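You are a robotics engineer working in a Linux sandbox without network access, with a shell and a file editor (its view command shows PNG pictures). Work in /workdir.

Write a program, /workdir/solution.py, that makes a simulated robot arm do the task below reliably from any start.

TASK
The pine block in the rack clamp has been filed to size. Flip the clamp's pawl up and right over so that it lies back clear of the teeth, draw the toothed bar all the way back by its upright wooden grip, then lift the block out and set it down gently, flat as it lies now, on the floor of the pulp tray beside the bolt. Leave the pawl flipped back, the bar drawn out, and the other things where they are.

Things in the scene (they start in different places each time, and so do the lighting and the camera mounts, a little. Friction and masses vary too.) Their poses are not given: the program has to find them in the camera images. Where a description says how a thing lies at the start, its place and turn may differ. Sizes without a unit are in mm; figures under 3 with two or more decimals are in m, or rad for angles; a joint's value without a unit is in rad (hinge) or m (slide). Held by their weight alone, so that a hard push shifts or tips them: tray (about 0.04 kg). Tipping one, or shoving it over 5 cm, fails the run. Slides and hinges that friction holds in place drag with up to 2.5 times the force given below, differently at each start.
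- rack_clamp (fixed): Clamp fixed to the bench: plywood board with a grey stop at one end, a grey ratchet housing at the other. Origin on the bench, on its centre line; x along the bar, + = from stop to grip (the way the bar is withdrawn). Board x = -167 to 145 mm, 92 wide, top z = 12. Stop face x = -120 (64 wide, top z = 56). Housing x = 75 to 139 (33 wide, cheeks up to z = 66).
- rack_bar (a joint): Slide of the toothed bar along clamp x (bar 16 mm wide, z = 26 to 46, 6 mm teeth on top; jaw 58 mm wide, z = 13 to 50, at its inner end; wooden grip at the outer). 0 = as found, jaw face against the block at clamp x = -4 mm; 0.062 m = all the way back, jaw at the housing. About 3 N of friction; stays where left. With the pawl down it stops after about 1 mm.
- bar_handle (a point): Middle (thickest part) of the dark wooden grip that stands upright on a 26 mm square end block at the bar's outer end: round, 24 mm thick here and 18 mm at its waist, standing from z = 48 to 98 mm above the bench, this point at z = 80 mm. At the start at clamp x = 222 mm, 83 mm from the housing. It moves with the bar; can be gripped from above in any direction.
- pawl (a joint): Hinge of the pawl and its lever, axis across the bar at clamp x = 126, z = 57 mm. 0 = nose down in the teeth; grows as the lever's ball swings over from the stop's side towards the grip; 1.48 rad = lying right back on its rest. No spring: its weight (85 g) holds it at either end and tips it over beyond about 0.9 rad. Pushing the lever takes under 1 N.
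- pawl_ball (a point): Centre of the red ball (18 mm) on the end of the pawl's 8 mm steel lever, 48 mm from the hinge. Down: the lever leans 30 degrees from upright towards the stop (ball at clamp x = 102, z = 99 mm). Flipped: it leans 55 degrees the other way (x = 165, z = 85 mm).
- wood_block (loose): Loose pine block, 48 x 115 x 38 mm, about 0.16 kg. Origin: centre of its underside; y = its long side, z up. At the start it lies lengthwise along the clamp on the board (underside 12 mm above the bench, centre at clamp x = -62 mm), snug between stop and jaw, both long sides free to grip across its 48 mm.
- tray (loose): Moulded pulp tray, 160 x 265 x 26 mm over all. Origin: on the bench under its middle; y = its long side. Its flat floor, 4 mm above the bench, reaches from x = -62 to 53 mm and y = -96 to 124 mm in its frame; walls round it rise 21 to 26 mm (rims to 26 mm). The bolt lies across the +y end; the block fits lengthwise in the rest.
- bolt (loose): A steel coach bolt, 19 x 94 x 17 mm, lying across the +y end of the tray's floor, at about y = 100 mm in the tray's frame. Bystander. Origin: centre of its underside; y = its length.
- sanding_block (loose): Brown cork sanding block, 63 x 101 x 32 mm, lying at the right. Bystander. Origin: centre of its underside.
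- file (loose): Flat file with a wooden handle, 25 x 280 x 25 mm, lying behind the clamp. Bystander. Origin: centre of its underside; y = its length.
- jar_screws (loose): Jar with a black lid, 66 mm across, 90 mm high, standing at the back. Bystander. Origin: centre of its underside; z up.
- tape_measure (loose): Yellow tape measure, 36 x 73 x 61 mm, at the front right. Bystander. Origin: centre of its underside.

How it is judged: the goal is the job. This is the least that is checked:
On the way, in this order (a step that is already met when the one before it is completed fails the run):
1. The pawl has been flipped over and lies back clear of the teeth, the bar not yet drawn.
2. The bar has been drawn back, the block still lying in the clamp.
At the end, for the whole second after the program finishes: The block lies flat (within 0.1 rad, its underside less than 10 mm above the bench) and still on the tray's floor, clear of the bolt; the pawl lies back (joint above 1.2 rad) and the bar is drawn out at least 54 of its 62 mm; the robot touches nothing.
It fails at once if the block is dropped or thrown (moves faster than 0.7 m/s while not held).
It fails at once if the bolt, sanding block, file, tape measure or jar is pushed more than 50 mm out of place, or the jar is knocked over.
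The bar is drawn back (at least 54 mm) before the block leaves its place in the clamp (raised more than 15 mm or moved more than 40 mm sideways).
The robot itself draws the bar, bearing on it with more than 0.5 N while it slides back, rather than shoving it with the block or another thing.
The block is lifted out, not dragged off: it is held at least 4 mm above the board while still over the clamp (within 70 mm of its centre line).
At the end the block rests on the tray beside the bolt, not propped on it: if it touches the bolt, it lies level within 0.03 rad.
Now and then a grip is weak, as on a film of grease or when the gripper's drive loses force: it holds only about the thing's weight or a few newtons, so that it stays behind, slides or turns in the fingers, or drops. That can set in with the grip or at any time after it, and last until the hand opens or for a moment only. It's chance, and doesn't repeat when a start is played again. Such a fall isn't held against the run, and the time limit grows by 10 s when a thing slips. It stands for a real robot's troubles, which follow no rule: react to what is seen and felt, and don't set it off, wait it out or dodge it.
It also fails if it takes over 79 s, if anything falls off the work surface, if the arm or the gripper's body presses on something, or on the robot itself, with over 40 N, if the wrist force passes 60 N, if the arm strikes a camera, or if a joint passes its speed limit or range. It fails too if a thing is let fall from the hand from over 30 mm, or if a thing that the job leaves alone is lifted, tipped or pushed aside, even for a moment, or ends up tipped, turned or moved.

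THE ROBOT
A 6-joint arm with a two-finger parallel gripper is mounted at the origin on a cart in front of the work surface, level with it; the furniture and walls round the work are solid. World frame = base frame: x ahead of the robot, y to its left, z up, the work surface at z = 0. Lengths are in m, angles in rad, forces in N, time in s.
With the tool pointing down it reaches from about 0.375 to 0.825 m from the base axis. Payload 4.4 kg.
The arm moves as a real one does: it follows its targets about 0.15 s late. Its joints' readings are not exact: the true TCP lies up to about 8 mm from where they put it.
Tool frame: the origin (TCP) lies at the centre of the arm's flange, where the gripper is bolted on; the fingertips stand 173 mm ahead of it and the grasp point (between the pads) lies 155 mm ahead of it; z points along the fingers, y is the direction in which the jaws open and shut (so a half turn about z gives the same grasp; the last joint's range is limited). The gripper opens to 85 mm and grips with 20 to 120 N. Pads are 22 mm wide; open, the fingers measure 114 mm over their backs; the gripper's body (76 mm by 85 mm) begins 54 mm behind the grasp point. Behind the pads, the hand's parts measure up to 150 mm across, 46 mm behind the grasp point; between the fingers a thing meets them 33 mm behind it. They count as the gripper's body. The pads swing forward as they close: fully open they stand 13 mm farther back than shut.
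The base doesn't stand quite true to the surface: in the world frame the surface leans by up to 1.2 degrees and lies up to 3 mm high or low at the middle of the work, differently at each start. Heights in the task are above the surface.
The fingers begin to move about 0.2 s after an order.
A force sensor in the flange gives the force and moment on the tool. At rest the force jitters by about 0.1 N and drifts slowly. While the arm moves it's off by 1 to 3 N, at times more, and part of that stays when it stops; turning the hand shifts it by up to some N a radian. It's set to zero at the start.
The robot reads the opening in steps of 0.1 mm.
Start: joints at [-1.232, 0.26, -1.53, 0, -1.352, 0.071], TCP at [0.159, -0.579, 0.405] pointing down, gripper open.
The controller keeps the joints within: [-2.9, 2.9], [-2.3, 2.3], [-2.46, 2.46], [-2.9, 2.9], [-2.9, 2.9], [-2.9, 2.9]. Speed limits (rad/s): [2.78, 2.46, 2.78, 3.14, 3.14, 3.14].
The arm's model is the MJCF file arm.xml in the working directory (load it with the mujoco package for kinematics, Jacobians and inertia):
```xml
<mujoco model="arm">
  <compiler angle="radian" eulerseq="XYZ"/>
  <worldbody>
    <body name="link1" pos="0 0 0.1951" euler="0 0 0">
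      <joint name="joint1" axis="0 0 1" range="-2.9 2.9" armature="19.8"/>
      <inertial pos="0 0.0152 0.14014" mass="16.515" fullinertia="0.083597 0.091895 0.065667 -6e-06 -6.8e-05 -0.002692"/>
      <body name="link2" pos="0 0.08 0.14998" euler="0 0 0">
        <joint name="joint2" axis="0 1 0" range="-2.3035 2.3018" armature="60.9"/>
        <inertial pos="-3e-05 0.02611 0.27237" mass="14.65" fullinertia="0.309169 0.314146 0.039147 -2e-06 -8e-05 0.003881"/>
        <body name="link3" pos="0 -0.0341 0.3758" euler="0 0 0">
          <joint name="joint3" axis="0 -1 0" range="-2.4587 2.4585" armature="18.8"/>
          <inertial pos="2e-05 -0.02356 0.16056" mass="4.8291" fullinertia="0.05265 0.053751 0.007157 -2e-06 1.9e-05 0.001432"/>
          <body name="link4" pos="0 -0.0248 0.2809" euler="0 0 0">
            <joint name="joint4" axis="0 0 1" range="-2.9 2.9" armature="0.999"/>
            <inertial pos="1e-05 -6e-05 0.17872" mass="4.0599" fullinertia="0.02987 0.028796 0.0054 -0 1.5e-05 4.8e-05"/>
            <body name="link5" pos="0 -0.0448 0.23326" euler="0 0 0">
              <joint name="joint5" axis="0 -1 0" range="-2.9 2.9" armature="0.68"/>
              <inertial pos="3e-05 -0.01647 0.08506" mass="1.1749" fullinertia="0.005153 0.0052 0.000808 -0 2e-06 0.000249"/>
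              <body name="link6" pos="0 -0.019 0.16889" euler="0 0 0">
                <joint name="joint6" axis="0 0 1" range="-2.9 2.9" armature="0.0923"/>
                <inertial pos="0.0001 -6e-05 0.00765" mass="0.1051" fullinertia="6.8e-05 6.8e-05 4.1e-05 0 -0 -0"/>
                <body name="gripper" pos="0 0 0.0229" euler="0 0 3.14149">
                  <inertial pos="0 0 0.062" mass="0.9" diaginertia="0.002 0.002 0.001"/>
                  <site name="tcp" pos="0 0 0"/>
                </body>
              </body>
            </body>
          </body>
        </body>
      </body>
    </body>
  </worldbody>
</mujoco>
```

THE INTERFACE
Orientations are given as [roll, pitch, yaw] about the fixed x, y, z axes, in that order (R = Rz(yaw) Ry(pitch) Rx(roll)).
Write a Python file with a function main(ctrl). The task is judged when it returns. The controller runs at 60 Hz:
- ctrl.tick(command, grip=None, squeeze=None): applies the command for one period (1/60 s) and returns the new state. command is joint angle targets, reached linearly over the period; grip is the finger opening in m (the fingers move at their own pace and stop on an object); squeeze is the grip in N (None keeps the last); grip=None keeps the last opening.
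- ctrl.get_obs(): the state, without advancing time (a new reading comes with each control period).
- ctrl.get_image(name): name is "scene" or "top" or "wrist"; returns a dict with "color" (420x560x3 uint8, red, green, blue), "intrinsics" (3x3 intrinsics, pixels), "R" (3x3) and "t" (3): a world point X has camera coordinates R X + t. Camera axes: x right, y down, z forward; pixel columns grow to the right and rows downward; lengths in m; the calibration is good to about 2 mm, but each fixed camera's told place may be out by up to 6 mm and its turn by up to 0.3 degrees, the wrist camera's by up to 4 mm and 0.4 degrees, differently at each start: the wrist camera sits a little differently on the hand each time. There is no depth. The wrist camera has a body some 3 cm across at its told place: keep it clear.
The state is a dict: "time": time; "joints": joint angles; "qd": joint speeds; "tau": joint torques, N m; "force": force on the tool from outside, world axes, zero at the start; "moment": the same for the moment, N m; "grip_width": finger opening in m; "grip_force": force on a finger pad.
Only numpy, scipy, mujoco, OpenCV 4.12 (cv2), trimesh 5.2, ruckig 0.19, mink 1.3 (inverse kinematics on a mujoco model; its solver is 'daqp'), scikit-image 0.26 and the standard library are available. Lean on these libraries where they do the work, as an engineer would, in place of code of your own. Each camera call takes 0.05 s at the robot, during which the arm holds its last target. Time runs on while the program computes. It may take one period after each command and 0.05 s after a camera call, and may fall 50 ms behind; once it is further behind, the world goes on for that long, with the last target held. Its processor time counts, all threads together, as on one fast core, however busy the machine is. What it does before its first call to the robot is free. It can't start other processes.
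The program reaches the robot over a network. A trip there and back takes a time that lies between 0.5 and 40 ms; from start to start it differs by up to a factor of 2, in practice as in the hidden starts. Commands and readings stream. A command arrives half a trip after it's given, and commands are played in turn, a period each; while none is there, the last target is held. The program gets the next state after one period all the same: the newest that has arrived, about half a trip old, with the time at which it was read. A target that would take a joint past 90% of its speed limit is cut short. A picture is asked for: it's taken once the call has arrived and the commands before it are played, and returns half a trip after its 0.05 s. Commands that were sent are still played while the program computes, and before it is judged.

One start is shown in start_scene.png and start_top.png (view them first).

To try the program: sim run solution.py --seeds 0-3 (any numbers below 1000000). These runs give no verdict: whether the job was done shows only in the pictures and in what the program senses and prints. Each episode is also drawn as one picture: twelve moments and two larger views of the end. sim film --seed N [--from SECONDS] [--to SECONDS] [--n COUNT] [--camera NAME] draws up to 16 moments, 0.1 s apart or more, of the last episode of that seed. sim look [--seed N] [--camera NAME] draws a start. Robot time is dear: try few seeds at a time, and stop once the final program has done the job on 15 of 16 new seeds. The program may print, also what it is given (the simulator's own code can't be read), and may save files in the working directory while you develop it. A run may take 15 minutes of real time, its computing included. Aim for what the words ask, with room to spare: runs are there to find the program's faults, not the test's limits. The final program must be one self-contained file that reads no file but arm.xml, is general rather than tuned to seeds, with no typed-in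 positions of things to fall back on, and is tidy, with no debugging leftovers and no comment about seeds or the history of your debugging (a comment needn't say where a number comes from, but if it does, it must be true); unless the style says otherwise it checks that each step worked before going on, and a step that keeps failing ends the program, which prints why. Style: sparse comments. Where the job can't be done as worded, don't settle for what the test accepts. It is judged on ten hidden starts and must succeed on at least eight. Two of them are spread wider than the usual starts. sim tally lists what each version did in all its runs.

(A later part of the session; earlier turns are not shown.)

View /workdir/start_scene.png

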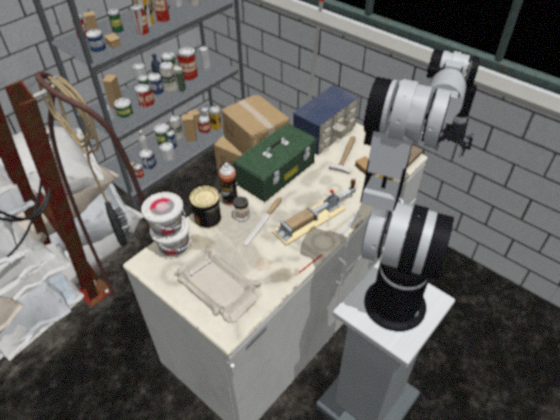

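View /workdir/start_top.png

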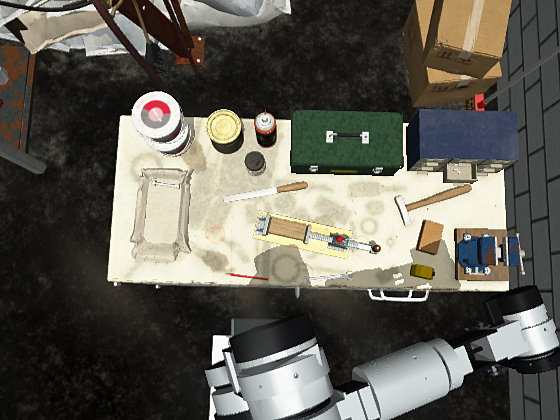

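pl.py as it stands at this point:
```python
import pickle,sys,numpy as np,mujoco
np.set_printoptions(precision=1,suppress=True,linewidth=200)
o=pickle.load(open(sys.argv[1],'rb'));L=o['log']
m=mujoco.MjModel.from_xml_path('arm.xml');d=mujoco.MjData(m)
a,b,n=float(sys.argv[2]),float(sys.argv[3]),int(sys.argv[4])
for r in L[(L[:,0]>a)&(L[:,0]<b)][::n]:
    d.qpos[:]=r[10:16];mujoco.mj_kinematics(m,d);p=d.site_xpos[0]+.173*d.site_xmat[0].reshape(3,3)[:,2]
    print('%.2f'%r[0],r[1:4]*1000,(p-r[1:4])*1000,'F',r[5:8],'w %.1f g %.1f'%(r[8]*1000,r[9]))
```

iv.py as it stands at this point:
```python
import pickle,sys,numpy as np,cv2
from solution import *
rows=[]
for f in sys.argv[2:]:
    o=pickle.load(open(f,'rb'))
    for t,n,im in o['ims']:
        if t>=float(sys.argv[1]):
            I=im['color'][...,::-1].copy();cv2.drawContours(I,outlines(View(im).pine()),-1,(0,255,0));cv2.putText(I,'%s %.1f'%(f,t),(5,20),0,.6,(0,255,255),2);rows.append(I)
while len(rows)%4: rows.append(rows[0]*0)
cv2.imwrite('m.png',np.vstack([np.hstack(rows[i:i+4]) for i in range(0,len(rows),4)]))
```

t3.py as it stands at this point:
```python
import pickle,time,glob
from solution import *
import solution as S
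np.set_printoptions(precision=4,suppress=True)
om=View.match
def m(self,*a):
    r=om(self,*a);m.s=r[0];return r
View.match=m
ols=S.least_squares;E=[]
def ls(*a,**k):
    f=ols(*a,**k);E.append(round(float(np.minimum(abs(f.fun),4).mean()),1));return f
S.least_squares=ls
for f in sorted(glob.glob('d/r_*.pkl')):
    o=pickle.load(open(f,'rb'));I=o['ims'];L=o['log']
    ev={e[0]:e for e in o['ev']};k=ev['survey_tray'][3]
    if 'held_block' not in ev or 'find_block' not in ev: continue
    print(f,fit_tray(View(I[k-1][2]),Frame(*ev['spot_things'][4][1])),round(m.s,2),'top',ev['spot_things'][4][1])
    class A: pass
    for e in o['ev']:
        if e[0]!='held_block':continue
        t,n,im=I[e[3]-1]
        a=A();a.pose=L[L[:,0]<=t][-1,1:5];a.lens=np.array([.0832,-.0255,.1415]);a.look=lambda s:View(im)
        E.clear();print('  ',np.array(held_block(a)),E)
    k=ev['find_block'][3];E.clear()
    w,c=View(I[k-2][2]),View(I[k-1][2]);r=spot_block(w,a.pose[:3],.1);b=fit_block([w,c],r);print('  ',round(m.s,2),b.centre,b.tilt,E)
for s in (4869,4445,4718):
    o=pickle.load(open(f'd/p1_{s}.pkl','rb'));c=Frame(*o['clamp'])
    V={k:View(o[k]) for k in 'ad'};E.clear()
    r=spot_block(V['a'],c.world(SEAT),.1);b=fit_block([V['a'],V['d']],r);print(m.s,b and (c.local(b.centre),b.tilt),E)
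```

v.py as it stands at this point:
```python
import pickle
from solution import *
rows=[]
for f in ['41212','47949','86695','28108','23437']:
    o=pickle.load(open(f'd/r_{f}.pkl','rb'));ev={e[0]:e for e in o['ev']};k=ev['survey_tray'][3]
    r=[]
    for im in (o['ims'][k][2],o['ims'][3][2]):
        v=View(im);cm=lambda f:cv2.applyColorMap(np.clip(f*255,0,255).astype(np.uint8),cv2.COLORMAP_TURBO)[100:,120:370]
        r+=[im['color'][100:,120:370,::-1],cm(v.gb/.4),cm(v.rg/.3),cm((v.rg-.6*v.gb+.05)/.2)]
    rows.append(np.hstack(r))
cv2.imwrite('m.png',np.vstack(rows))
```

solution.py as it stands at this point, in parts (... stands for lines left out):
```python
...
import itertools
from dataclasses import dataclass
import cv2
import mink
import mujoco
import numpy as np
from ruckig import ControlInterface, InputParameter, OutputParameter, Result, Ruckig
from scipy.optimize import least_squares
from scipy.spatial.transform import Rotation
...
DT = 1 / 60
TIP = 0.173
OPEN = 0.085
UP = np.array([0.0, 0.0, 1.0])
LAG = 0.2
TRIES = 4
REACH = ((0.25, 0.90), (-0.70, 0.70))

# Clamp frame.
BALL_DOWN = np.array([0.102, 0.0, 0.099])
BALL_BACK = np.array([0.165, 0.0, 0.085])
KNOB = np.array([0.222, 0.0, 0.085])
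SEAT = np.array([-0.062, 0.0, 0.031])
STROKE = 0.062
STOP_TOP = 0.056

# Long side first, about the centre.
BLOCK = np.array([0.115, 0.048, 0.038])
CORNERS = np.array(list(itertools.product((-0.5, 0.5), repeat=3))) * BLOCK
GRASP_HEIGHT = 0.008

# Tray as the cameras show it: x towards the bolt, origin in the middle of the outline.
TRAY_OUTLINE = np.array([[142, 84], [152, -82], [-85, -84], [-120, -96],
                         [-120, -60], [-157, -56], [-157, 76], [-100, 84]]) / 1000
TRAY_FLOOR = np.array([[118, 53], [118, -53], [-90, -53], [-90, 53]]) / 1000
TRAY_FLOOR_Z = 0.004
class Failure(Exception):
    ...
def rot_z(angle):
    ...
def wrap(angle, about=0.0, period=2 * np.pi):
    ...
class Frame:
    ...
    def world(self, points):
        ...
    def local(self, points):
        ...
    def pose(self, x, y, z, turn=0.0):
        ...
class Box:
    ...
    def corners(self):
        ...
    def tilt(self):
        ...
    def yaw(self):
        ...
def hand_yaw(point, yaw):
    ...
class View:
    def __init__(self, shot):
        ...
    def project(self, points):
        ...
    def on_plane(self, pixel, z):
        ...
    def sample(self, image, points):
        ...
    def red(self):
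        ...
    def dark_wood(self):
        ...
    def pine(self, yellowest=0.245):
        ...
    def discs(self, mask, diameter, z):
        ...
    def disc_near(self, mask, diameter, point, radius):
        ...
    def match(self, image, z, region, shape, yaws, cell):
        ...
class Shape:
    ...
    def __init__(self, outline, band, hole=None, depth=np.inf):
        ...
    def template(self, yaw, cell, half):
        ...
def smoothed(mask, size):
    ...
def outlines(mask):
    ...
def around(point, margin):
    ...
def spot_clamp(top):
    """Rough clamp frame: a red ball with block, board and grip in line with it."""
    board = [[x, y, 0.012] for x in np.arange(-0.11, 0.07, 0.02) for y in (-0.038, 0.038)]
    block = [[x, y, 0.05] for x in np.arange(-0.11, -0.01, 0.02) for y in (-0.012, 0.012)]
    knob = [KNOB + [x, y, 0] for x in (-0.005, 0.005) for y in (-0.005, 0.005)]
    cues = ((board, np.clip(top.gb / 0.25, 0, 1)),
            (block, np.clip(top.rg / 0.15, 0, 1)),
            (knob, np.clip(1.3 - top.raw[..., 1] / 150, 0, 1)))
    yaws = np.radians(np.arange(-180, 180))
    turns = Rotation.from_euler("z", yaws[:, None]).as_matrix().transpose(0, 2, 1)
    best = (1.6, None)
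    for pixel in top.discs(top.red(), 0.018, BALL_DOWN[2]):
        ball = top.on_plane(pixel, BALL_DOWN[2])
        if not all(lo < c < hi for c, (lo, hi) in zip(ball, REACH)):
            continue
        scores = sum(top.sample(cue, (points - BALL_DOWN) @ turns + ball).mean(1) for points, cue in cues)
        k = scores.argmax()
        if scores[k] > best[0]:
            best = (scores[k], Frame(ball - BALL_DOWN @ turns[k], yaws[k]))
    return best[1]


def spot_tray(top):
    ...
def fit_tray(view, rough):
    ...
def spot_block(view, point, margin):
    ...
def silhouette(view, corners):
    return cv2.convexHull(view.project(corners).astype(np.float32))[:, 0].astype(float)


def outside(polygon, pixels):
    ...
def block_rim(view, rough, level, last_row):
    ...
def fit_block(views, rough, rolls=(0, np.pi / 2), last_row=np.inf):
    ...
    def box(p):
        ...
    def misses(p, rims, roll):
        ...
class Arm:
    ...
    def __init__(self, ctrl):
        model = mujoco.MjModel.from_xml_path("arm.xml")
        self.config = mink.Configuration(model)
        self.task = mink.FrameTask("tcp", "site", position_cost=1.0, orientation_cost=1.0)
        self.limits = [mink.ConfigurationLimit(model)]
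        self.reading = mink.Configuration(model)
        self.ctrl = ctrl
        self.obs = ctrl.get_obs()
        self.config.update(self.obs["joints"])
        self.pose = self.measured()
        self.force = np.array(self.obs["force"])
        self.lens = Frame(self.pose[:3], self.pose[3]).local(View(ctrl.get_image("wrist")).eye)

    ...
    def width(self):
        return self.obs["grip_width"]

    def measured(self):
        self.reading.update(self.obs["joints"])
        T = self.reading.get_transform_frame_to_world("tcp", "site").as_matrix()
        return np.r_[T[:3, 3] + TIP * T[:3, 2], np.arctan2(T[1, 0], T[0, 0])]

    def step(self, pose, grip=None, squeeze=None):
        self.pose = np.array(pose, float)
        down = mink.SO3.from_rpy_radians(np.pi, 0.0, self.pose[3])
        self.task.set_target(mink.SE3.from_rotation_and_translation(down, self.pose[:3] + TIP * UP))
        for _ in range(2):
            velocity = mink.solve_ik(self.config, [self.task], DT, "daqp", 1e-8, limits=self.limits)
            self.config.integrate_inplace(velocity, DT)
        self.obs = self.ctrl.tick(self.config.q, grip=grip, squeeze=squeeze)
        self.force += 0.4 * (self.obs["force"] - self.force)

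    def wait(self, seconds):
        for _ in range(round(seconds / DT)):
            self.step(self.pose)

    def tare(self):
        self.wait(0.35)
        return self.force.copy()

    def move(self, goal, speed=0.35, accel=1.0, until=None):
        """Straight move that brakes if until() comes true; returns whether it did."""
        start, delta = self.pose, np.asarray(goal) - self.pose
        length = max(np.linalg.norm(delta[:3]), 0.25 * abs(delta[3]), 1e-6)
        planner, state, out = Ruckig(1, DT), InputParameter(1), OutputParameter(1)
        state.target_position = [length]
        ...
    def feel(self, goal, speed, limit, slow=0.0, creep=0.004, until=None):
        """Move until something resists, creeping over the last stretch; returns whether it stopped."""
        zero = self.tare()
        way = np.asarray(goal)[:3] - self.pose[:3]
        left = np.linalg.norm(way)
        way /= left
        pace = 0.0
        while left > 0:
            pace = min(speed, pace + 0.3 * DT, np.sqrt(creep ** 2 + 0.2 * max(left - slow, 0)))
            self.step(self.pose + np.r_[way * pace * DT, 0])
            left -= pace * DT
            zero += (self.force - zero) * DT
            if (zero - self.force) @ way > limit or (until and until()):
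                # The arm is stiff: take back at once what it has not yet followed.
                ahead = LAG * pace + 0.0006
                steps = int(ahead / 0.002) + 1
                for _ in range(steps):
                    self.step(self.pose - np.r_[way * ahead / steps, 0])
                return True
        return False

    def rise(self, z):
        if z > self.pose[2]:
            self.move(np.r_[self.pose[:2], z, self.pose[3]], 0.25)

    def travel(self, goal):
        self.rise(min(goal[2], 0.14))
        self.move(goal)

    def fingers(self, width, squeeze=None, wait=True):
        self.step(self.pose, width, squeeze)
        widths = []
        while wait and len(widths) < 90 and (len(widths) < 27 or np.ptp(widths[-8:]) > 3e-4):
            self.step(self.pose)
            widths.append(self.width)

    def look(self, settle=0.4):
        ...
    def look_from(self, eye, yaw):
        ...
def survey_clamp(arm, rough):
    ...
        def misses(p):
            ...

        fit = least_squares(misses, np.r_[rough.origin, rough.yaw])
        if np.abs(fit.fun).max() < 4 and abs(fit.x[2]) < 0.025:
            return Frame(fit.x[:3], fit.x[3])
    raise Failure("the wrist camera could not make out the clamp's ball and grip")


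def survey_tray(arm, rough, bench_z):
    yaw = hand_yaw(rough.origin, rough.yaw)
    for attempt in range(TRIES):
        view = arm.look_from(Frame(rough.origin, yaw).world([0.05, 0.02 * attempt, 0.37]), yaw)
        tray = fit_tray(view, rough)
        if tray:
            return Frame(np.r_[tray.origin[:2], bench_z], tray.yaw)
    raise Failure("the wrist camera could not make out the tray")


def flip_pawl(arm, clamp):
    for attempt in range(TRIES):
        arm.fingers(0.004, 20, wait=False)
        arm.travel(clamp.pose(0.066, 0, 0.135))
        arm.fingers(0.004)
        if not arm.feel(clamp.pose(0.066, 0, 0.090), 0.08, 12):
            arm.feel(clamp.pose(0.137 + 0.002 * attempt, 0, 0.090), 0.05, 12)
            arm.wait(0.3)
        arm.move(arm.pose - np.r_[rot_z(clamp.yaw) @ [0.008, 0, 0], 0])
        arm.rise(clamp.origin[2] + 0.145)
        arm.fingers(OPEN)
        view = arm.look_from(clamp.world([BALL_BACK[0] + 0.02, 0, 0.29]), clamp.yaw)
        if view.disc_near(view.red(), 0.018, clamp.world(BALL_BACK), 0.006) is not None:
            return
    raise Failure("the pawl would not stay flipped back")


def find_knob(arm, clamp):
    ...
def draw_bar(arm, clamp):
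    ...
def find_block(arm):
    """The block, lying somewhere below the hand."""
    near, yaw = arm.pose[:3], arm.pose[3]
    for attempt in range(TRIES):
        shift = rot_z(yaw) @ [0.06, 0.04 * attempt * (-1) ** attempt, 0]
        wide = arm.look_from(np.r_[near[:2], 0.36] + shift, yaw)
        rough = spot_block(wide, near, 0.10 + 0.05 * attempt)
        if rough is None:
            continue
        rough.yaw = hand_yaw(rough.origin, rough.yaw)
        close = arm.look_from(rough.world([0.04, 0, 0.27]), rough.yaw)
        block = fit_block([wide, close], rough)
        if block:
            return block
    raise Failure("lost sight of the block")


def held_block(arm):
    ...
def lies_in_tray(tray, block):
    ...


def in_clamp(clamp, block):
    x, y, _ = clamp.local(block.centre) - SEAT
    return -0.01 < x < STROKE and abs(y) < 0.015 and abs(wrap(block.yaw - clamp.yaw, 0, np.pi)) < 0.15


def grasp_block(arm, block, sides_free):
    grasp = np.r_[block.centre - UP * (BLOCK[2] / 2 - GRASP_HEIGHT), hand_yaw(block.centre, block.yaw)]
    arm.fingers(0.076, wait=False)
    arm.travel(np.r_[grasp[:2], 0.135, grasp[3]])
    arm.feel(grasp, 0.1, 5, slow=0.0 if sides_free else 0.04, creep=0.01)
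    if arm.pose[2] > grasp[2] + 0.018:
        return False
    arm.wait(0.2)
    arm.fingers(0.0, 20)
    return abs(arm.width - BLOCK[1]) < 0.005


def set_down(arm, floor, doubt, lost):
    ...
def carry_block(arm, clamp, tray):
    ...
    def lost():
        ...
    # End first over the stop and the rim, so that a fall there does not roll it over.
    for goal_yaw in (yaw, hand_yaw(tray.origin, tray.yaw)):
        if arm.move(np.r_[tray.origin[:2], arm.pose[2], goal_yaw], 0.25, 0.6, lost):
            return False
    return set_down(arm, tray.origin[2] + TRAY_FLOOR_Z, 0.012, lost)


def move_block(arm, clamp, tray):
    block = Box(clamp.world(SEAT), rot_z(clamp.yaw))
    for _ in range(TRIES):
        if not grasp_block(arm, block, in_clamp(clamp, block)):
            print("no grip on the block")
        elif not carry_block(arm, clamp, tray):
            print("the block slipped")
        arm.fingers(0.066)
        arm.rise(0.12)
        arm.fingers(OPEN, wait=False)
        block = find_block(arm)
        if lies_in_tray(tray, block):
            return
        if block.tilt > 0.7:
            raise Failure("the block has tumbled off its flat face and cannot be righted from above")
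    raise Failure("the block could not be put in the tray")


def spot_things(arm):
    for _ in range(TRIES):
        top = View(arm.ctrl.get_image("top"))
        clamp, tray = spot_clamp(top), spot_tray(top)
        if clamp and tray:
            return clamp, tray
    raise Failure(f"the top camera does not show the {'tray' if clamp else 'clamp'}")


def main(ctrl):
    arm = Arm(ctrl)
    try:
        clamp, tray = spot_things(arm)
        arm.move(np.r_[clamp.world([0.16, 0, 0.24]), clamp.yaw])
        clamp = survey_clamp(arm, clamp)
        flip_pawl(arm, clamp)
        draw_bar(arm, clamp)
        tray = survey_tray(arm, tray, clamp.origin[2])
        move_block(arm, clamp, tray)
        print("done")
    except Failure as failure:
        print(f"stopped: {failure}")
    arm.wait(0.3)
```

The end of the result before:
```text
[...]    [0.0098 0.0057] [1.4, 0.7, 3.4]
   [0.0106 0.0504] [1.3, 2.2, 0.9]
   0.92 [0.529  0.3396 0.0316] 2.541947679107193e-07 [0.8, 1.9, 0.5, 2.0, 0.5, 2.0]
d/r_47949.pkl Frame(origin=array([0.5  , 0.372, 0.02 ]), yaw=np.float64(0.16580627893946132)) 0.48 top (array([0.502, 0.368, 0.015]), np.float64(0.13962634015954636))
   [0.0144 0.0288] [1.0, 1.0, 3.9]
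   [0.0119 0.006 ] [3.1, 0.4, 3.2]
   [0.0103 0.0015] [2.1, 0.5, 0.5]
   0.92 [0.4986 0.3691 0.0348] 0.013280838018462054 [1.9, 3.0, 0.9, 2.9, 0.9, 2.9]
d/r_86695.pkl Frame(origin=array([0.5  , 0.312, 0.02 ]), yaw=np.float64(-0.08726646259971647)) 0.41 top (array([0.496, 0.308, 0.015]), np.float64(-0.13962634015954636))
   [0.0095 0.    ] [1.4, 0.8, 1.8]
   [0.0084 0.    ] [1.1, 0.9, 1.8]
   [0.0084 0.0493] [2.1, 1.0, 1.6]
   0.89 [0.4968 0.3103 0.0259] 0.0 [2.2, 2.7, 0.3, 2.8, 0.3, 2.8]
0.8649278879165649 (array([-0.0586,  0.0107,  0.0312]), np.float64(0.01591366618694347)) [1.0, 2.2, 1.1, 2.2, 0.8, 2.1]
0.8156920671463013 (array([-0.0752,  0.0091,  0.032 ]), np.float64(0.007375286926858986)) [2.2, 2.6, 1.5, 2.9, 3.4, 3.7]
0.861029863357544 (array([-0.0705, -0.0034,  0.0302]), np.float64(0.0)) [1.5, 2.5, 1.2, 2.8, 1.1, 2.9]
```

```bash
cd /workdir; cat > fault.py <<'E'

_ot=_Rec.tick
def _ft(s,q,grip=None,squeeze=None):
    st=s.__dict__.setdefault('st',0)
    if st==0 and any(e[0]=='grasp_block' for e in s.ev): s.st=1; s.p0=s.arm.pose.copy()
    if s.st==1 and np.linalg.norm((s.arm.pose-s.p0)[:2])>=DIST: s.st=2; s.t0=s.t; grip=0.0492; print('inject',s.t)
    elif s.st==2 and s.t>s.t0+DUR: s.st=3; grip=0.0 if grip is None else grip
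    return _ot(s,q,grip,squeeze)
_Rec.tick=_ft
E
(cat solution.py tail.py fault.py; echo "DIST,DUR=0,1.1") > fa.py
(cat solution.py tail.py fault.py; echo "DIST,DUR=0.13,0.25") > fb.py
sim run fa.py --seeds 7; sim run fb.py --seeds 8
```

```text
seed 7: ran (62.2 s)
  peaks (forces smoothed over 0.04 s; joint_speed as a share of its limit): {'wrist_N': 59.86, 'joint_speed': 0.52}
  printed:
    2.1-4.6 survey_clamp (([0.4714, 0.018 , 0.004 ]), (-1.8127101504212069))
    22.0-24.3 find_knob 0.2847315924401282
    24.3-26.8 survey_tray (([0.533, 0.339, 0.004]), (0.12217304763960307))
    26.8-31.5 grasp_block True
    31.5-31.5 held_block ((0.00814656768344887), (0.00025621964598751204))
    inject 31.4833
    31.5-32.9 carry_block False
    the block slipped
    34.1-36.8 find_block (([0.4817, 0.0826, 0.0268]), ([-0.001 ,  0.1089, -1.9058]))
    36.8-40.4 grasp_block False
    no grip on the block
    41.6-44.3 find_block (([0.4814, 0.08  , 0.0346]), ([-0.    , -0.    , -1.8443]))
    44.3-47.8 grasp_block True
    47.8-47.8 held_block ((0.007018619169798866), (1.8371385344770506e-07))
    49.1-49.1 held_block ((0.008351085883326448), (7.633925818038254e-05))
    53.4-53.4 held_block ((0.0076102858358348124), (0.007634937172114023))
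    53.4-56.5 set_down True
    47.8-56.5 carry_block True
    57.8-60.5 find_block (([0.5318, 0.3397, 0.0297]), ([ 0.    , -0.0017,  0.0845]))
    done
    d/r_41212.pkl
seed 7 drawn, picture: /workdir/pics/film_14_7.png
1 run
seed 8: ran (60.65 s, 0.1 s of it while the program computed)
  peaks (forces smoothed over 0.04 s; joint_speed as a share of its limit): {'wrist_N': 22.25, 'joint_speed': 0.51}
  printed:
    2.2-4.7 survey_clamp (([0.4457, 0.0632, 0.0042]), (-1.4262402778007912))
    22.2-24.6 find_knob 0.2849977420347699
    24.6-27.1 survey_tray (([0.488 , 0.405 , 0.0042]), (-0.061086523819801536))
    27.1-31.3 grasp_block True
    31.3-31.3 held_block ((0.010169112237053683), (5.656856839409833e-05))
    32.7-32.7 held_block ((0.012057027928390612), (0.004368106086385373))
    inject 33.625
    31.3-34.3 carry_block False
    the block slipped
    35.6-38.4 find_block (([0.4699, 0.2966, 0.0333]), ([ 0.0816,  0.0123, -1.3111]))
    38.4-45.5 grasp_block True
    45.5-45.5 held_block ((0.013158986806930475), (0.009749197362234382))
    46.9-46.9 held_block ((0.009037178695164766), (0.0002790173944163776))
    49.8-49.8 held_block ((0.011554032367755304), (0.019143607317586214))
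    49.8-55.0 set_down True
    45.5-55.0 carry_block True
    56.2-58.9 find_block (([0.4869, 0.4046, 0.026 ]), ([-0.    ,  0.    , -0.0826]))
    done
    d/r_90461.pkl
seed 8 drawn, picture: /workdir/pics/film_15_8.png
1 run
```

```bash
cd /workdir; python pl.py d/r_41212.pkl 39.2 40.8 4; python pl.py d/r_90461.pkl 33.5 34.6 3; python iv.py 33 d/r_41212.pkl d/r_90461.pkl
```

View /workdir/m.png

```text
39.21 [481.7  82.6  29.5] [-0.4 -0.1  8.8] F [ 0.3 -1.6  0.5] w 76.0 g 0.0
39.27 [481.7  82.6  26.2] [-0.4 -0.   7.8] F [ 0.2 -1.8  0.4] w 76.0 g 0.0
39.34 [481.7  82.6  23.2] [-0.3 -0.   6.9] F [ 0.4 -1.4  0.6] w 76.0 g 0.0
39.41 [481.7  82.6  20.7] [-0.2  0.   6.1] F [ 0.7 -1.7  0.4] w 76.0 g 0.0
39.48 [481.7  82.6  18.7] [-0.1  0.   5.2] F [ 0.2 -1.9  0.3] w 76.0 g 0.0
39.54 [481.7  82.6  17.2] [-0.1  0.   4.3] F [ 0.3 -1.7  0.5] w 76.0 g 0.0
39.61 [481.7  82.6  16.1] [-0.1  0.   3.3] F [ 0.4 -1.8  0.6] w 76.0 g 0.0
39.67 [481.7  82.6  15.7] [-0.1  0.   2. ] F [ 0.5 -1.7  0.5] w 76.0 g 0.0
39.74 [481.7  82.6  15.7] [-0.1  0.   0.8] F [ 0.4 -1.9  0.8] w 76.0 g 0.0
39.81 [481.7  82.6  15.7] [-0.2  0.   0.1] F [ 0.5 -2.2  0.5] w 76.0 g 0.0
39.88 [481.7  82.6  15.7] [-0.2  0.  -0. ] F [ 0.1 -1.7  0.1] w 76.0 g 0.0
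39.94 [481.7  82.6  15.7] [-0.1  0.  -0. ] F [ 0.2 -1.7  0.4] w 76.0 g 0.0
40.01 [481.7  82.6  15.7] [-0.   0.1 -0. ] F [ 0.2 -1.7  0.9] w 76.0 g 0.0
40.08 [481.7  82.6  15.7] [-0.  0. -0.] F [ 0.  -1.8  0.5] w 73.6 g 0.0
40.14 [481.7  82.6  15.7] [-0.  0. -0.] F [ 0.1 -1.7  0.4] w 64.5 g 0.0
40.21 [481.7  82.6  15.7] [ 1.4 -0.2  0.4] F [ 18.3 -24.6  47. ] w 55.6 g 22.6
40.27 [481.7  82.6  15.7] [ 2.1 -0.7  0.5] F [ 9.9 -5.2 58.8] w 54.6 g 29.3
40.34 [481.7  82.6  15.7] [ 2.1 -0.7  0.5] F [10.1 -5.2 59.2] w 54.6 g 29.5
40.41 [481.7  82.6  15.7] [ 2.1 -0.7  0.5] F [ 9.8 -4.8 59.2] w 54.6 g 29.5
40.48 [481.7  82.6  15.7] [ 2.1 -0.7  0.5] F [ 9.8 -4.3 59.1] w 54.6 g 29.5
40.54 [481.7  82.6  15.7] [ 2.1 -0.7  0.5] F [ 9.5 -4.9 58.7] w 54.6 g 29.5
40.61 [481.7  82.6  15.7] [ 1.5 -0.7  0.1] F [-1.2 -2.2  0.3] w 59.3 g 0.7
40.67 [481.7  82.6  15.7] [ 1.5 -0.7  0.1] F [ 0.4 -1.5  0.4] w 65.8 g 0.0
40.74 [481.7  82.6  15.7] [ 1.5 -0.7  0.1] F [ 0.  -1.4  0.3] w 66.0 g 0.0
33.51 [457.1 222.6  88.3] [ -6.1 -37.    0.5] F [-0.4 -0.2 -1. ] w 47.7 g 21.0
33.56 [459.2 234.9  88.3] [ -6.3 -37.1   0.2] F [-0.5  0.7  0. ] w 47.7 g 21.0
33.61 [461.3 247.2  88.3] [ -6.5 -37.1  -0.2] F [-0.4  0.6 -0.9] w 47.7 g 21.0
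33.66 [463.4 259.5  88.3] [ -6.6 -37.1  -0.4] F [ 0.   1.  -1.1] w 47.7 g 21.0
33.71 [465.5 271.9  88.3] [ -6.8 -37.1  -0.6] F [-1.2 -0.3 -1.2] w 47.7 g 21.0
33.76 [467.6 284.2  88.3] [ -6.9 -37.2  -0.8] F [-1.  -0.1 -0.7] w 47.7 g 21.0
33.81 [469.6 296.5  88.3] [ -7.  -37.2  -0.9] F [-0.2  0.8 -1.6] w 47.7 g 21.0
33.86 [471.7 308.8  88.3] [ -7.  -37.2  -0.9] F [ 0.2 -0.   0.4] w 48.9 g 0.0
33.91 [473.8 321.2  88.3] [ -7.  -37.2  -0.8] F [-0.6  0.3  0.1] w 49.2 g 0.0
33.96 [475.9 333.5  88.3] [ -7.  -37.2  -0.8] F [-0.5  0.3 -0. ] w 49.2 g 0.0
34.01 [478.  345.8  88.3] [ -7.  -37.1  -0.8] F [-0.5 -0.8  0.9] w 49.2 g 0.0
34.06 [480.  357.7  88.3] [ -7.  -36.8  -0.8] F [-0.8 -0.6  0.4] w 49.2 g 0.0
34.11 [481.9 368.7  88.3] [ -6.8 -35.4  -0.8] F [-0.  -1.5  0.3] w 48.7 g 0.0
34.16 [483.5 378.2  88.3] [ -6.4 -32.8  -0.9] F [-0.9 -0.5  1. ] w 42.1 g 0.0
34.21 [484.6 384.6  88.3] [ -5.5 -27.5  -1.1] F [-1.1  0.5  0.1] w 34.7 g 0.0
34.26 [484.8 386.4  88.3] [ -3.9 -18.4  -1.4] F [-0.1  1.5  0.1] w 27.2 g 0.0
34.31 [484.9 386.4  88.3] [-2.3 -9.3 -2.1] F [-0.3  1.4  0.7] w 19.7 g 0.0
34.36 [484.9 386.4  88.3] [-1.1 -3.  -3.1] F [-0.8  1.6 -0.5] w 12.1 g 0.0
34.41 [484.9 386.4  88.3] [-0.7 -0.1 -4.3] F [-0.1  1.3 -0.1] w 4.7 g 0.0
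34.46 [484.9 386.4  88.3] [-1.   0.2 -4.9] F [-0.8 -0.  -0.2] w 0.2 g 0.0
34.51 [484.9 386.4  88.3] [-1.   0.1 -4.5] F [-0.6  0.5  0.3] w 2.4 g 0.0
34.56 [484.9 386.4  88.3] [-0.7  0.4 -3.3] F [-0.6  0.6  0. ] w 9.6 g 0.0
```

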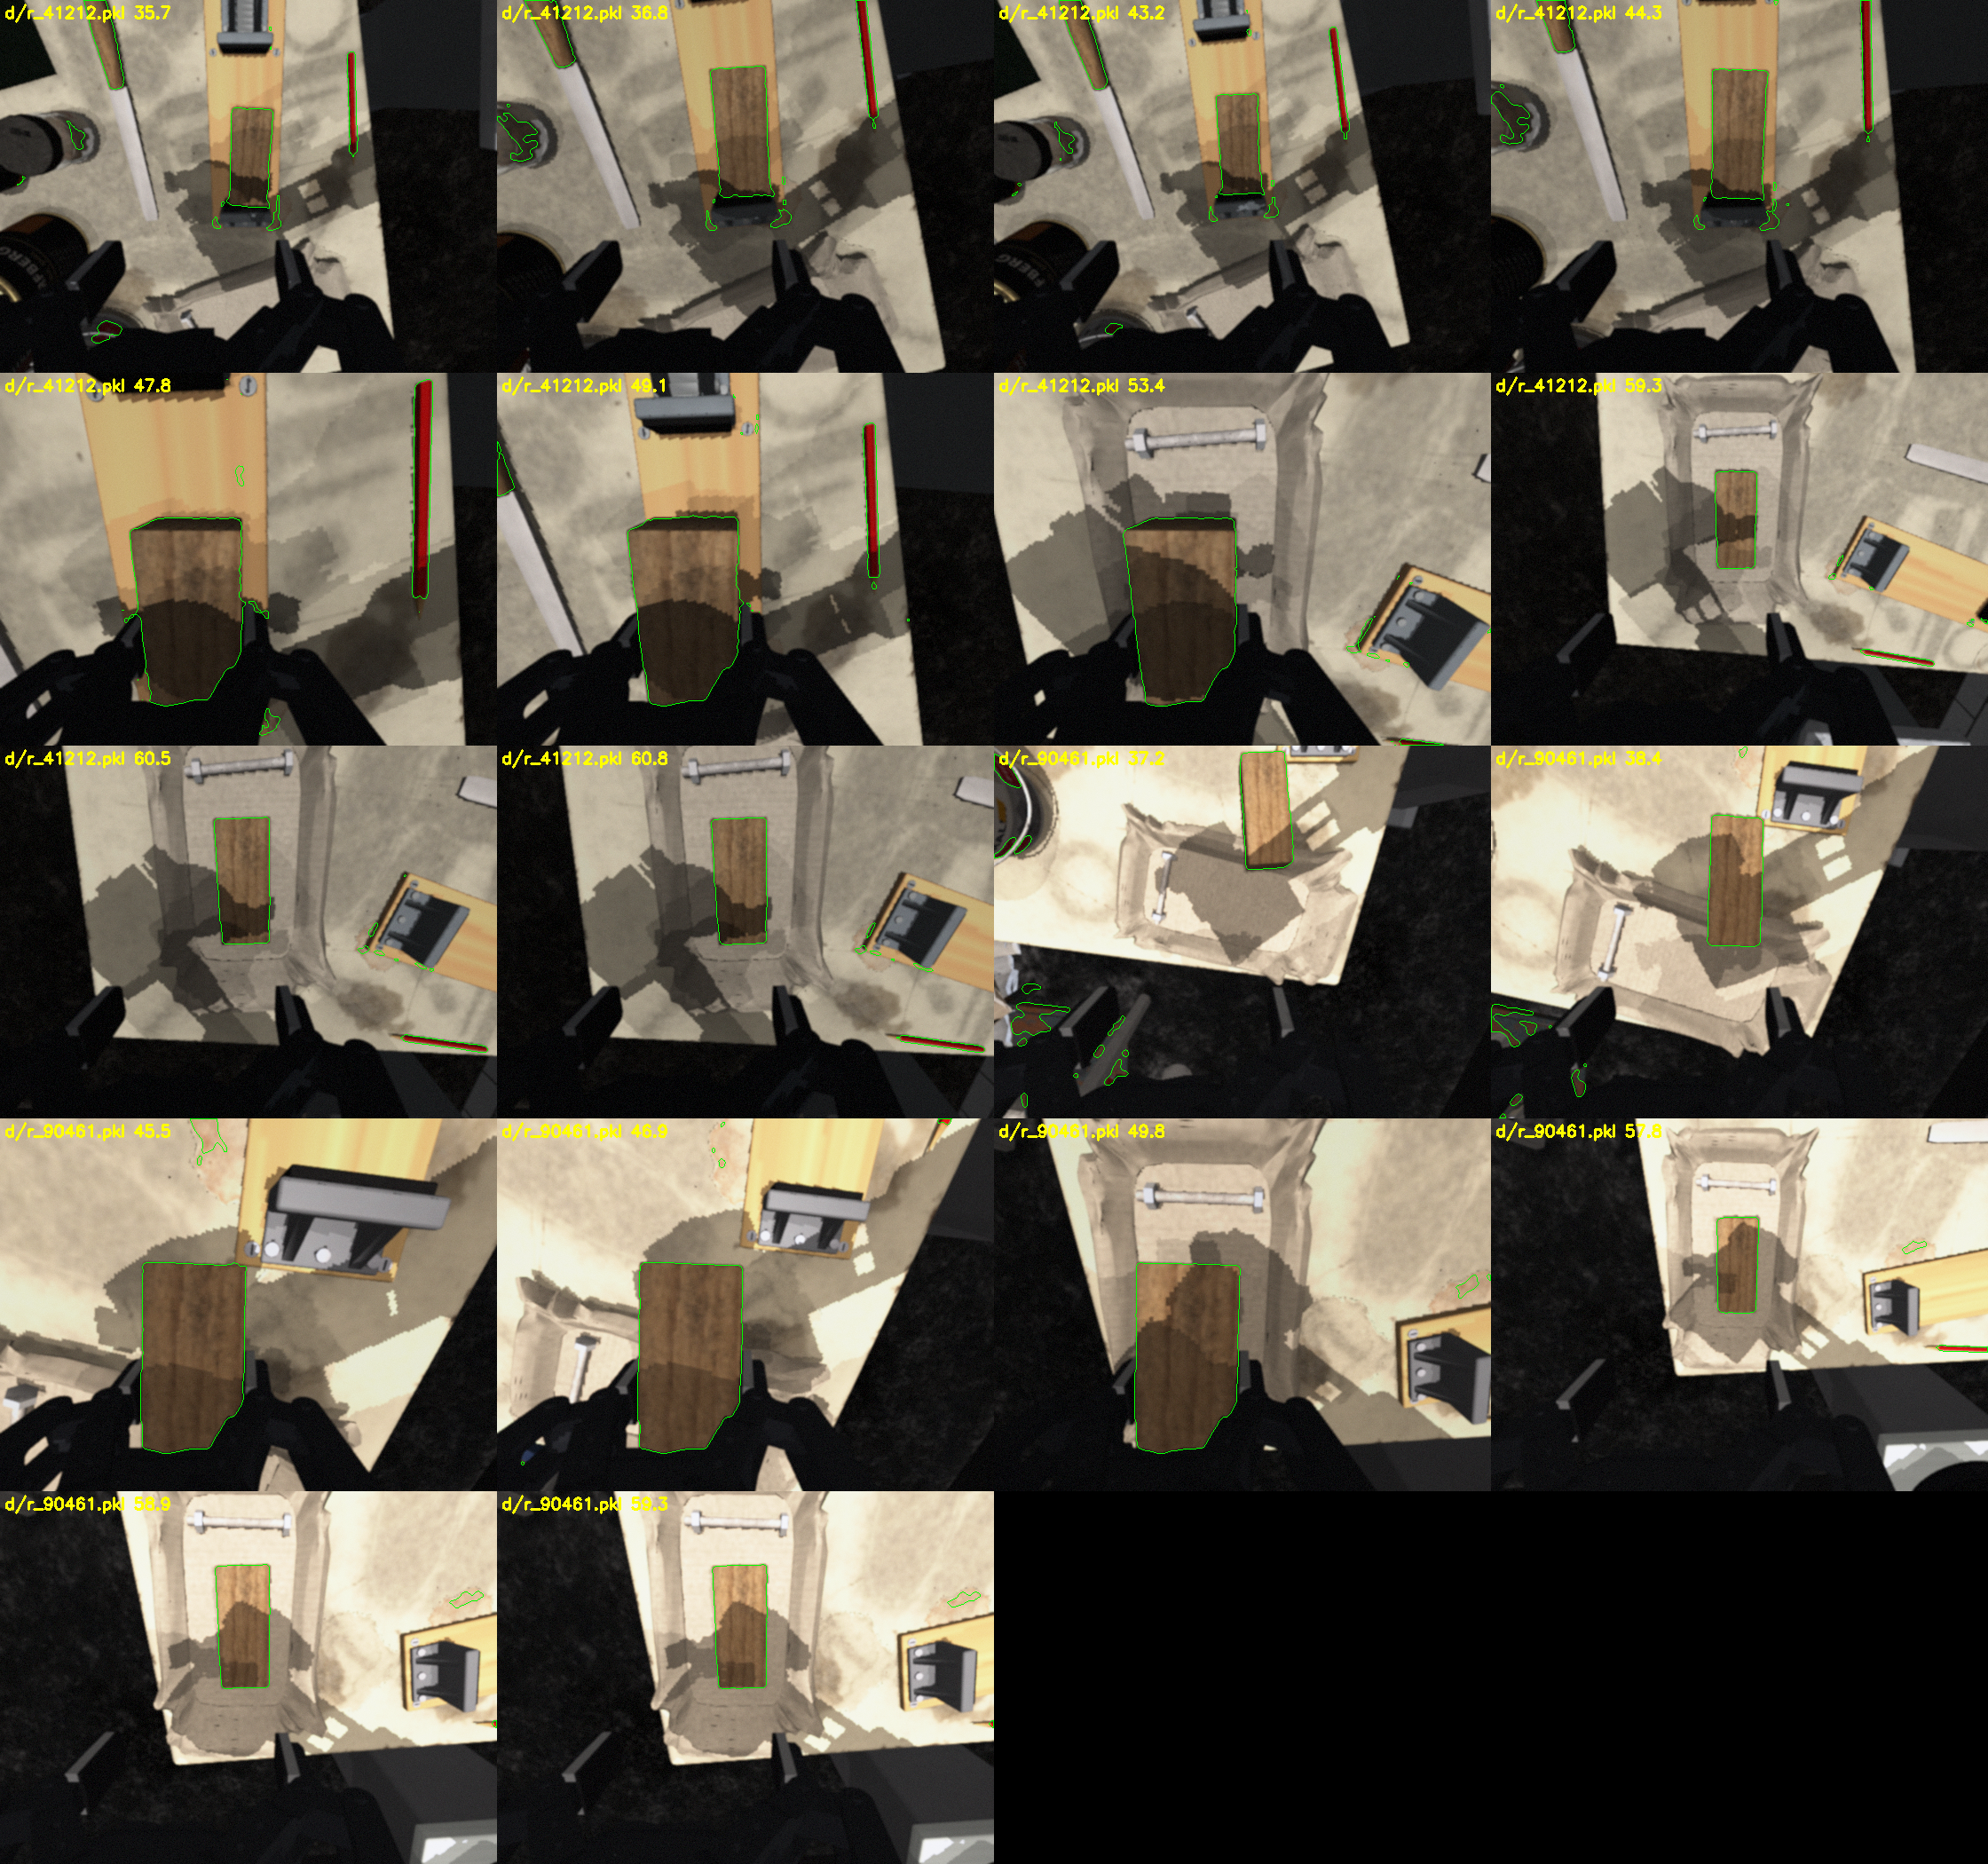

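```bash
cd /workdir; python - <<'E'
s=open('solution.py').read()
def rep(a,b):
    global s
    assert a in s,a
    s=s.replace(a,b)
def cut(a,b,new):
    global s
    i=s.index(a);j=s.index(b,i);s=s[:i]+new+s[j:]
rep('''    return cv2.convexHull(view.project(corners).astype(np.float32))[:, 0].astype(float)''','''    pixels = view.project(corners)
    return pixels[cv2.convexHull(pixels.astype(np.float32), returnPoints=False)[:, 0]]''')
rep("GRASP_HEIGHT = 0.008","GRASP_HEIGHT = 0.011")
rep("STOP_TOP = 0.056","BOARD_TOP = 0.012\nSTOP_TOP = 0.056")
rep("[[x, y, 0.012] for","[[x, y, BOARD_TOP] for")
rep("(zero - self.force) @ way > limit or","(zero - self.force) @ way > limit + 40 * pace or")
rep('''        self.force = np.array(self.obs["force"])
''','''        self.force = np.array(self.obs["force"])
        self.opening, self.squeeze = OPEN, 20
''')
rep("def step(self, pose, grip=None, squeeze=None):","def step(self, pose):")
rep("grip=grip, squeeze=squeeze)","grip=self.opening, squeeze=self.squeeze)")
rep('''    def fingers(self, width, squeeze=None, wait=True):
        self.step(self.pose, width, squeeze)
''','''    def fingers(self, width, squeeze=20, wait=True):
        self.opening, self.squeeze = width, squeeze
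''')
rep("arm.fingers(0.004, 20, wait=False)","arm.fingers(0.004, wait=False)")
rep("arm.fingers(0.0, 20)","arm.fingers(0.0)")
rep('''    def tare(self):
        self.wait(0.35)
        return self.force.copy()

''','')
rep("        zero = self.tare()\n","        self.wait(0.35)\n        zero = self.force.copy()\n")
cut("def survey_tray(","def flip_pawl",'''def survey_tray(arm, rough, bench_z):
    yaw = hand_yaw(rough.origin, rough.yaw)
    for attempt in range(3):
        view = arm.look_from(Frame(rough.origin, yaw).world([0.06, 0.03 * attempt, 0.37]), yaw)
        tray = fit_tray(view, rough)
        if tray:
            return Frame(np.r_[tray.origin[:2], bench_z], tray.yaw)
    return None


''')
rep('''[0.06, 0.04 * attempt * (-1) ** attempt, 0]
        wide = arm.look_from(np.r_[near[:2], 0.36] + shift, yaw)
        rough = spot_block(wide, near, 0.10 + 0.05 * attempt)''','''[0.08, 0.03 * attempt * (-1) ** attempt, 0.05 * attempt]
        wide = arm.look_from(np.r_[near[:2], 0.36] + shift, yaw)
        rough = spot_block(wide, near, 0.12 + 0.05 * attempt)''')
cut("def grasp_block(","def spot_things",'''def grasp_block(arm, clamp, block):
    x, y, _ = clamp.local(block.centre)
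    by_board = abs(x) < 0.21 and abs(y) < 0.1
    underside = max(block.centre[2] - BLOCK[2] / 2, clamp.origin[2] + (BOARD_TOP if by_board else 0.004))
    grasp = np.r_[block.centre[:2], underside + GRASP_HEIGHT, hand_yaw(block.centre, block.yaw)]
    arm.fingers(0.076, wait=False)
    arm.travel(np.r_[grasp[:2], 0.135, grasp[3]])
    if arm.feel(grasp, 0.1, 5, slow=0.0 if in_clamp(clamp, block) else 0.04, creep=0.01):
        # Leave room for the pads, which swing forward as they close.
        arm.rise(arm.pose[2] + 0.008)
        if arm.pose[2] > grasp[2] + 0.02:
            return False
    arm.wait(0.2)
    arm.fingers(0.0)
    return abs(arm.width - BLOCK[1]) < 0.005


def grip_lost(arm):
    """Whether the block has left the fingers; squeezes harder if the grip is fading."""
    if arm.obs["grip_force"] < 8:
        arm.squeeze = 100
    return arm.width < BLOCK[1] - 0.005


def set_down(arm, floor, doubt):
    """Lower the held block until it rests; a tilted one is pressed until it swings flat."""
    hang, tilt = held_block(arm) or (2 * GRASP_HEIGHT, 0.0)
    goal = np.r_[arm.pose[:2], floor - doubt - 0.006, arm.pose[3]]
    earliest = floor + hang + doubt
    # A touch felt higher than expected is confirmed at a creep before letting go.
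    for slow in (earliest - goal[2], np.inf):
        touched = arm.feel(goal, 0.05, 3 if tilt < 0.15 else 10, slow, until=lambda: grip_lost(arm))
        if grip_lost(arm) or arm.pose[2] < earliest + 0.003:
            break
    return touched and not grip_lost(arm)


def carry_block(arm, clamp, tray):
    """Take the held block to the tray's floor; returns whether it stayed firm in the hand."""
    def carry(xy, z, yaw, speed):
        return not arm.move(np.r_[xy, z, yaw], speed, 0.55, until=lambda: grip_lost(arm))

    gripped = held_block(arm)
    hang = gripped[0] if gripped else GRASP_HEIGHT
    start, z, yaw = arm.pose[:2], arm.pose[2], arm.pose[3]
    if np.linalg.norm((clamp.local(arm.pose[:3]) - SEAT)[:2]) < 0.01:
        start = start + 0.012 * rot_z(clamp.yaw)[:2, 0]
    height = max(clamp.origin[2] + STOP_TOP + hang + 0.018, z + 0.02)
    if not (carry(start, z + 0.02, yaw, 0.08) and carry(start, height, yaw, 0.12)):
        return False
    lifted = held_block(arm)
    if gripped and lifted and lifted[0] > hang + 0.007:
        set_down(arm, z - hang, 0.004)
        return False
    # End first over the stop and the rim, so that a fall there does not roll it over.
    return (carry(tray.origin[:2], height, yaw, 0.25)
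            and carry(tray.origin[:2], height, hand_yaw(tray.origin, tray.yaw), 0.25)
            and set_down(arm, tray.origin[2] + TRAY_FLOOR_Z, 0.012))


def move_block(arm, clamp, tray):
    block = Box(clamp.world(SEAT), rot_z(clamp.yaw))
    for _ in range(TRIES):
        placed = grasp_block(arm, clamp, block) and carry_block(arm, clamp, tray)
        arm.fingers(max(0.066, arm.width))
        arm.rise(0.12)
        arm.fingers(OPEN, wait=False)
        block = find_block(arm)
        if not placed:
            print("the block was missed or slipped")
            if np.linalg.norm(block.centre - tray.origin) < 0.18:
                tray = survey_tray(arm, tray, tray.origin[2]) or tray
        if lies_in_tray(tray, block):
            return
        if block.tilt > 0.7:
            raise Failure("the block has tumbled off its flat face and cannot be righted from above")
    raise Failure("the block could not be put in the tray")


''')
rep('''        move_block(arm, clamp, tray)
        print''','''        if tray is None:
            raise Failure("the wrist camera could not make out the tray")
        move_block(arm, clamp, tray)
        print''')
open('solution.py','w').write(s)
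E
python - <<'E'
import re
s=open('/workdir/t3.py').read()
i=s.index("    k=ev['find_block'][3]");j=s.index("for s in (4869")
s=s[:i]+'''    for e in o['ev']:
        if e[0]!='find_block':continue
        k=e[3];E.clear();t0=time.process_time()
        w,c=View(I[k-2][2]),View(I[k-1][2]);r=spot_block(w,e[4][0],.1);b=fit_block([w,c],r);print('  F',round(m.s,2),b.centre,Rotation.from_matrix(b.axes).as_euler('xyz'),E,round(time.process_time()-t0,2),'clampz',ev['survey_clamp'][4][0][2].round(4))
'''+s[j:]
s=s.replace("ev={e[0]:e for e in o['ev']}","ev={e[0]:e for e in o['ev'][::-1]}")
open('/workdir/t3.py','w').write(s)
E
python t3.py
cat > v.py <<'E'
from solution import *
class C:
    q=np.array([-1.232,.26,-1.53,0,-1.352,.071])
    def get_obs(s): return dict(joints=s.q,force=np.zeros(3),grip_width=0)
    def tick(s,q,**k): s.q=q; return s.get_obs()
    def get_image(s,n):
        import pickle;return pickle.load(open('d/p0.pkl','rb'))[n]
a=Arm(C())
for z in (.02,.15,.24,.35):
  for r in (.42,.36,.32,.28,.75,.8):
    a.move([r,0,z,-1.5]);a.wait(.2);print(z,r,(a.measured()-a.pose).round(4),a.config.q.round(2))
E
python v.py
```

```text
d/r_28108.pkl Frame(origin=array([0.512, 0.273, 0.02 ]), yaw=np.float64(0.0)) 0.4 top (array([0.502, 0.272, 0.015]), np.float64(-3.141592653589793))
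   [0.0146 0.0251] [0.9, 0.4, 0.4]
   [0.0148 0.0186] [0.4, 0.3, 0.3]
   [0.0155 0.0381] [0.5, 0.4, 0.4]
  F 0.91 [0.5086 0.2763 0.0226] [0.0049 0.028  0.001 ] [0.3, 1.0, 0.3, 1.0, 0.3, 1.0] 0.12 clampz 0.0058
d/r_41212.pkl Frame(origin=array([0.533, 0.339, 0.02 ]), yaw=np.float64(0.12217304763960307)) 0.49 top (array([0.532, 0.338, 0.015]), np.float64(0.06981317007977318))
   [0.0098 0.1441] [1.0, 0.8, 2.6]
   [0.0072 0.0251] [0.5, 0.4, 2.6]
   [0.0086 0.0178] [0.7, 0.5, 2.2]
   [0.0097 0.0355] [0.7, 0.5, 0.5]
  F 0.85 [0.4801 0.0813 0.0349] [ 0.1167 -0.1105  1.2835] [1.0, 1.6, 0.8, 2.0, 2.7, 2.7] 0.18 clampz 0.004
  F 0.88 [0.4812 0.0812 0.034 ] [ 0.0336 -0.1491  1.285 ] [0.9, 1.4, 0.8, 1.5, 3.2, 2.8] 0.16 clampz 0.004
  F 0.93 [0.5319 0.3395 0.0299] [-0.0103  0.0319  0.1188] [0.6, 0.9, 0.4, 0.6, 0.4, 0.6] 0.16 clampz 0.004
d/r_47949.pkl Frame(origin=array([0.5  , 0.372, 0.02 ]), yaw=np.float64(0.16580627893946132)) 0.48 top (array([0.502, 0.368, 0.015]), np.float64(0.13962634015954636))
   [0.014  0.0346] [1.0, 0.5, 1.7]
   [0.0124 0.0197] [0.7, 0.4, 1.7]
   [0.0155 0.0738] [0.6, 0.4, 0.4]
  F 0.92 [0.498  0.3668 0.0306] [-0.1667  0.0296  0.1662] [2.0, 2.8, 0.4, 1.1, 0.4, 1.1] 0.15 clampz 0.0097
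d/r_86695.pkl Frame(origin=array([0.5  , 0.312, 0.02 ]), yaw=np.float64(-0.08726646259971647)) 0.41 top (array([0.496, 0.308, 0.015]), np.float64(-0.13962634015954636))
   [0.0118 0.0695] [0.9, 0.7, 1.1]
   [0.0116 0.1525] [1.0, 0.7, 1.6]
   [0.009  0.0316] [1.2, 0.8, 0.8]
  F 0.88 [0.4969 0.3107 0.0262] [-0.026   0.0085  3.0556] [2.4, 2.5, 0.3, 1.4, 0.3, 1.4] 0.16 clampz -0.0023
d/r_90461.pkl Frame(origin=array([0.488, 0.405, 0.02 ]), yaw=np.float64(-0.061086523819801536)) 0.41 top (array([0.49 , 0.398, 0.015]), np.float64(-0.13962634015954636))
   [0.0105 0.0067] [0.5, 0.2, 0.4]
   [0.0132 0.0119] [0.8, 0.4, 2.9]
   [0.017  0.1631] [0.6, 0.4, 0.4]
   [0.0165 0.1856] [0.8, 0.4, 0.4]
   [0.0169 0.1713] [0.9, 0.4, 0.4]
  F 0.92 [0.4697 0.2968 0.0362] [-0.0326 -0.2691  1.8012] [2.8, 2.3, 0.7, 1.2, 0.7, 1.2] 0.18 clampz 0.0042
  F 0.91 [0.4871 0.4048 0.0263] [0.0022 0.0198 3.0757] [1.3, 2.3, 0.4, 1.7, 0.4, 1.7] 0.16 clampz 0.0042
0.8649278879165649 (array([-0.0576,  0.0103,  0.0339]), np.float64(0.052004292089205505)) [0.6, 1.0, 0.5, 1.0, 0.5, 1.0]
0.8156920671463013 (array([-0.0688,  0.0074,  0.0411]), np.float64(0.0740431400361174)) [1.8, 1.7, 0.7, 1.2, 2.6, 2.6]
0.861029863357544 (array([-0.0691, -0.0045,  0.0301]), np.float64(0.11976081772346592)) [0.9, 1.0, 0.6, 1.0, 0.6, 1.0]
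0.02 0.42 [-0.  0. -0.  0.] [ 0.1   0.07 -2.21  0.   -0.86  1.6 ]
0.02 0.36 [-0.  0. -0.  0.] [ 0.12 -0.09 -2.37  0.   -0.86  1.62]
0.02 0.32 [ 0.0052  0.0001  0.0007 -0.    ] [ 0.13 -0.2  -2.46  0.   -0.88  1.63]
0.02 0.28 [ 0.0415  0.0004  0.006  -0.    ] [ 0.13 -0.21 -2.46  0.   -0.9   1.63]
0.02 0.75 [ 0. -0. -0. -0.] [ 0.06  0.84 -1.15 -0.   -1.15  1.56]
0.02 0.8 [ 0. -0. -0. -0.] [ 0.05  0.98 -0.92 -0.   -1.24  1.55]
0.15 0.42 [-0.  0. -0.  0.] [ 0.1  -0.15 -2.12  0.   -1.17  1.6 ]
0.15 0.36 [-0.  0. -0.  0.] [ 0.12 -0.33 -2.27  0.   -1.2   1.62]
0.15 0.32 [-0.  0.  0.  0.] [ 0.13 -0.47 -2.37  0.   -1.24  1.63]
0.15 0.28 [ 0.0005  0.      0.0003 -0.    ] [ 0.15 -0.62 -2.46  0.   -1.3   1.65]
0.15 0.75 [ 0. -0. -0. -0.] [ 0.06  0.72 -1.07 -0.   -1.35  1.56]
0.15 0.8 [ 0. -0. -0. -0.] [ 0.05  0.88 -0.83 -0.   -1.43  1.55]
0.24 0.42 [-0.  0. -0.  0.] [ 0.1  -0.23 -2.01  0.   -1.36  1.6 ]
0.24 0.36 [-0.  0. -0.  0.] [ 0.12 -0.41 -2.15  0.   -1.4   1.62]
0.24 0.32 [-0.  0.  0.  0.] [ 0.13 -0.54 -2.23  0.   -1.45  1.63]
0.24 0.28 [-0.  0. -0.  0.] [ 0.15 -0.68 -2.31  0.   -1.51  1.65]
0.24 0.75 [ 0. -0. -0. -0.] [ 0.06  0.68 -0.96 -0.   -1.51  1.56]
0.24 0.8 [ 0. -0. -0. -0.] [ 0.05  0.86 -0.68 -0.   -1.6   1.55]
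0.35 0.42 [-0.  0. -0.  0.] [ 0.1  -0.26 -1.82  0.   -1.58  1.6 ]
0.35 0.36 [-0.  0.  0.  0.] [ 0.12 -0.43 -1.94  0.   -1.62  1.62]
0.35 0.32 [-0.  0.  0.  0.] [ 0.13 -0.54 -2.02  0.   -1.66  1.63]
0.35 0.28 [-0.  0. -0.  0.] [ 0.15 -0.67 -2.09  0.   -1.72  1.65]
0.35 0.75 [ 0. -0. -0. -0.] [ 0.06  0.7  -0.72 -0.   -1.73  1.56]
0.35 0.8 [ 0. -0. -0. -0.] [ 0.05  0.96 -0.3  -0.   -1.88  1.55]
```

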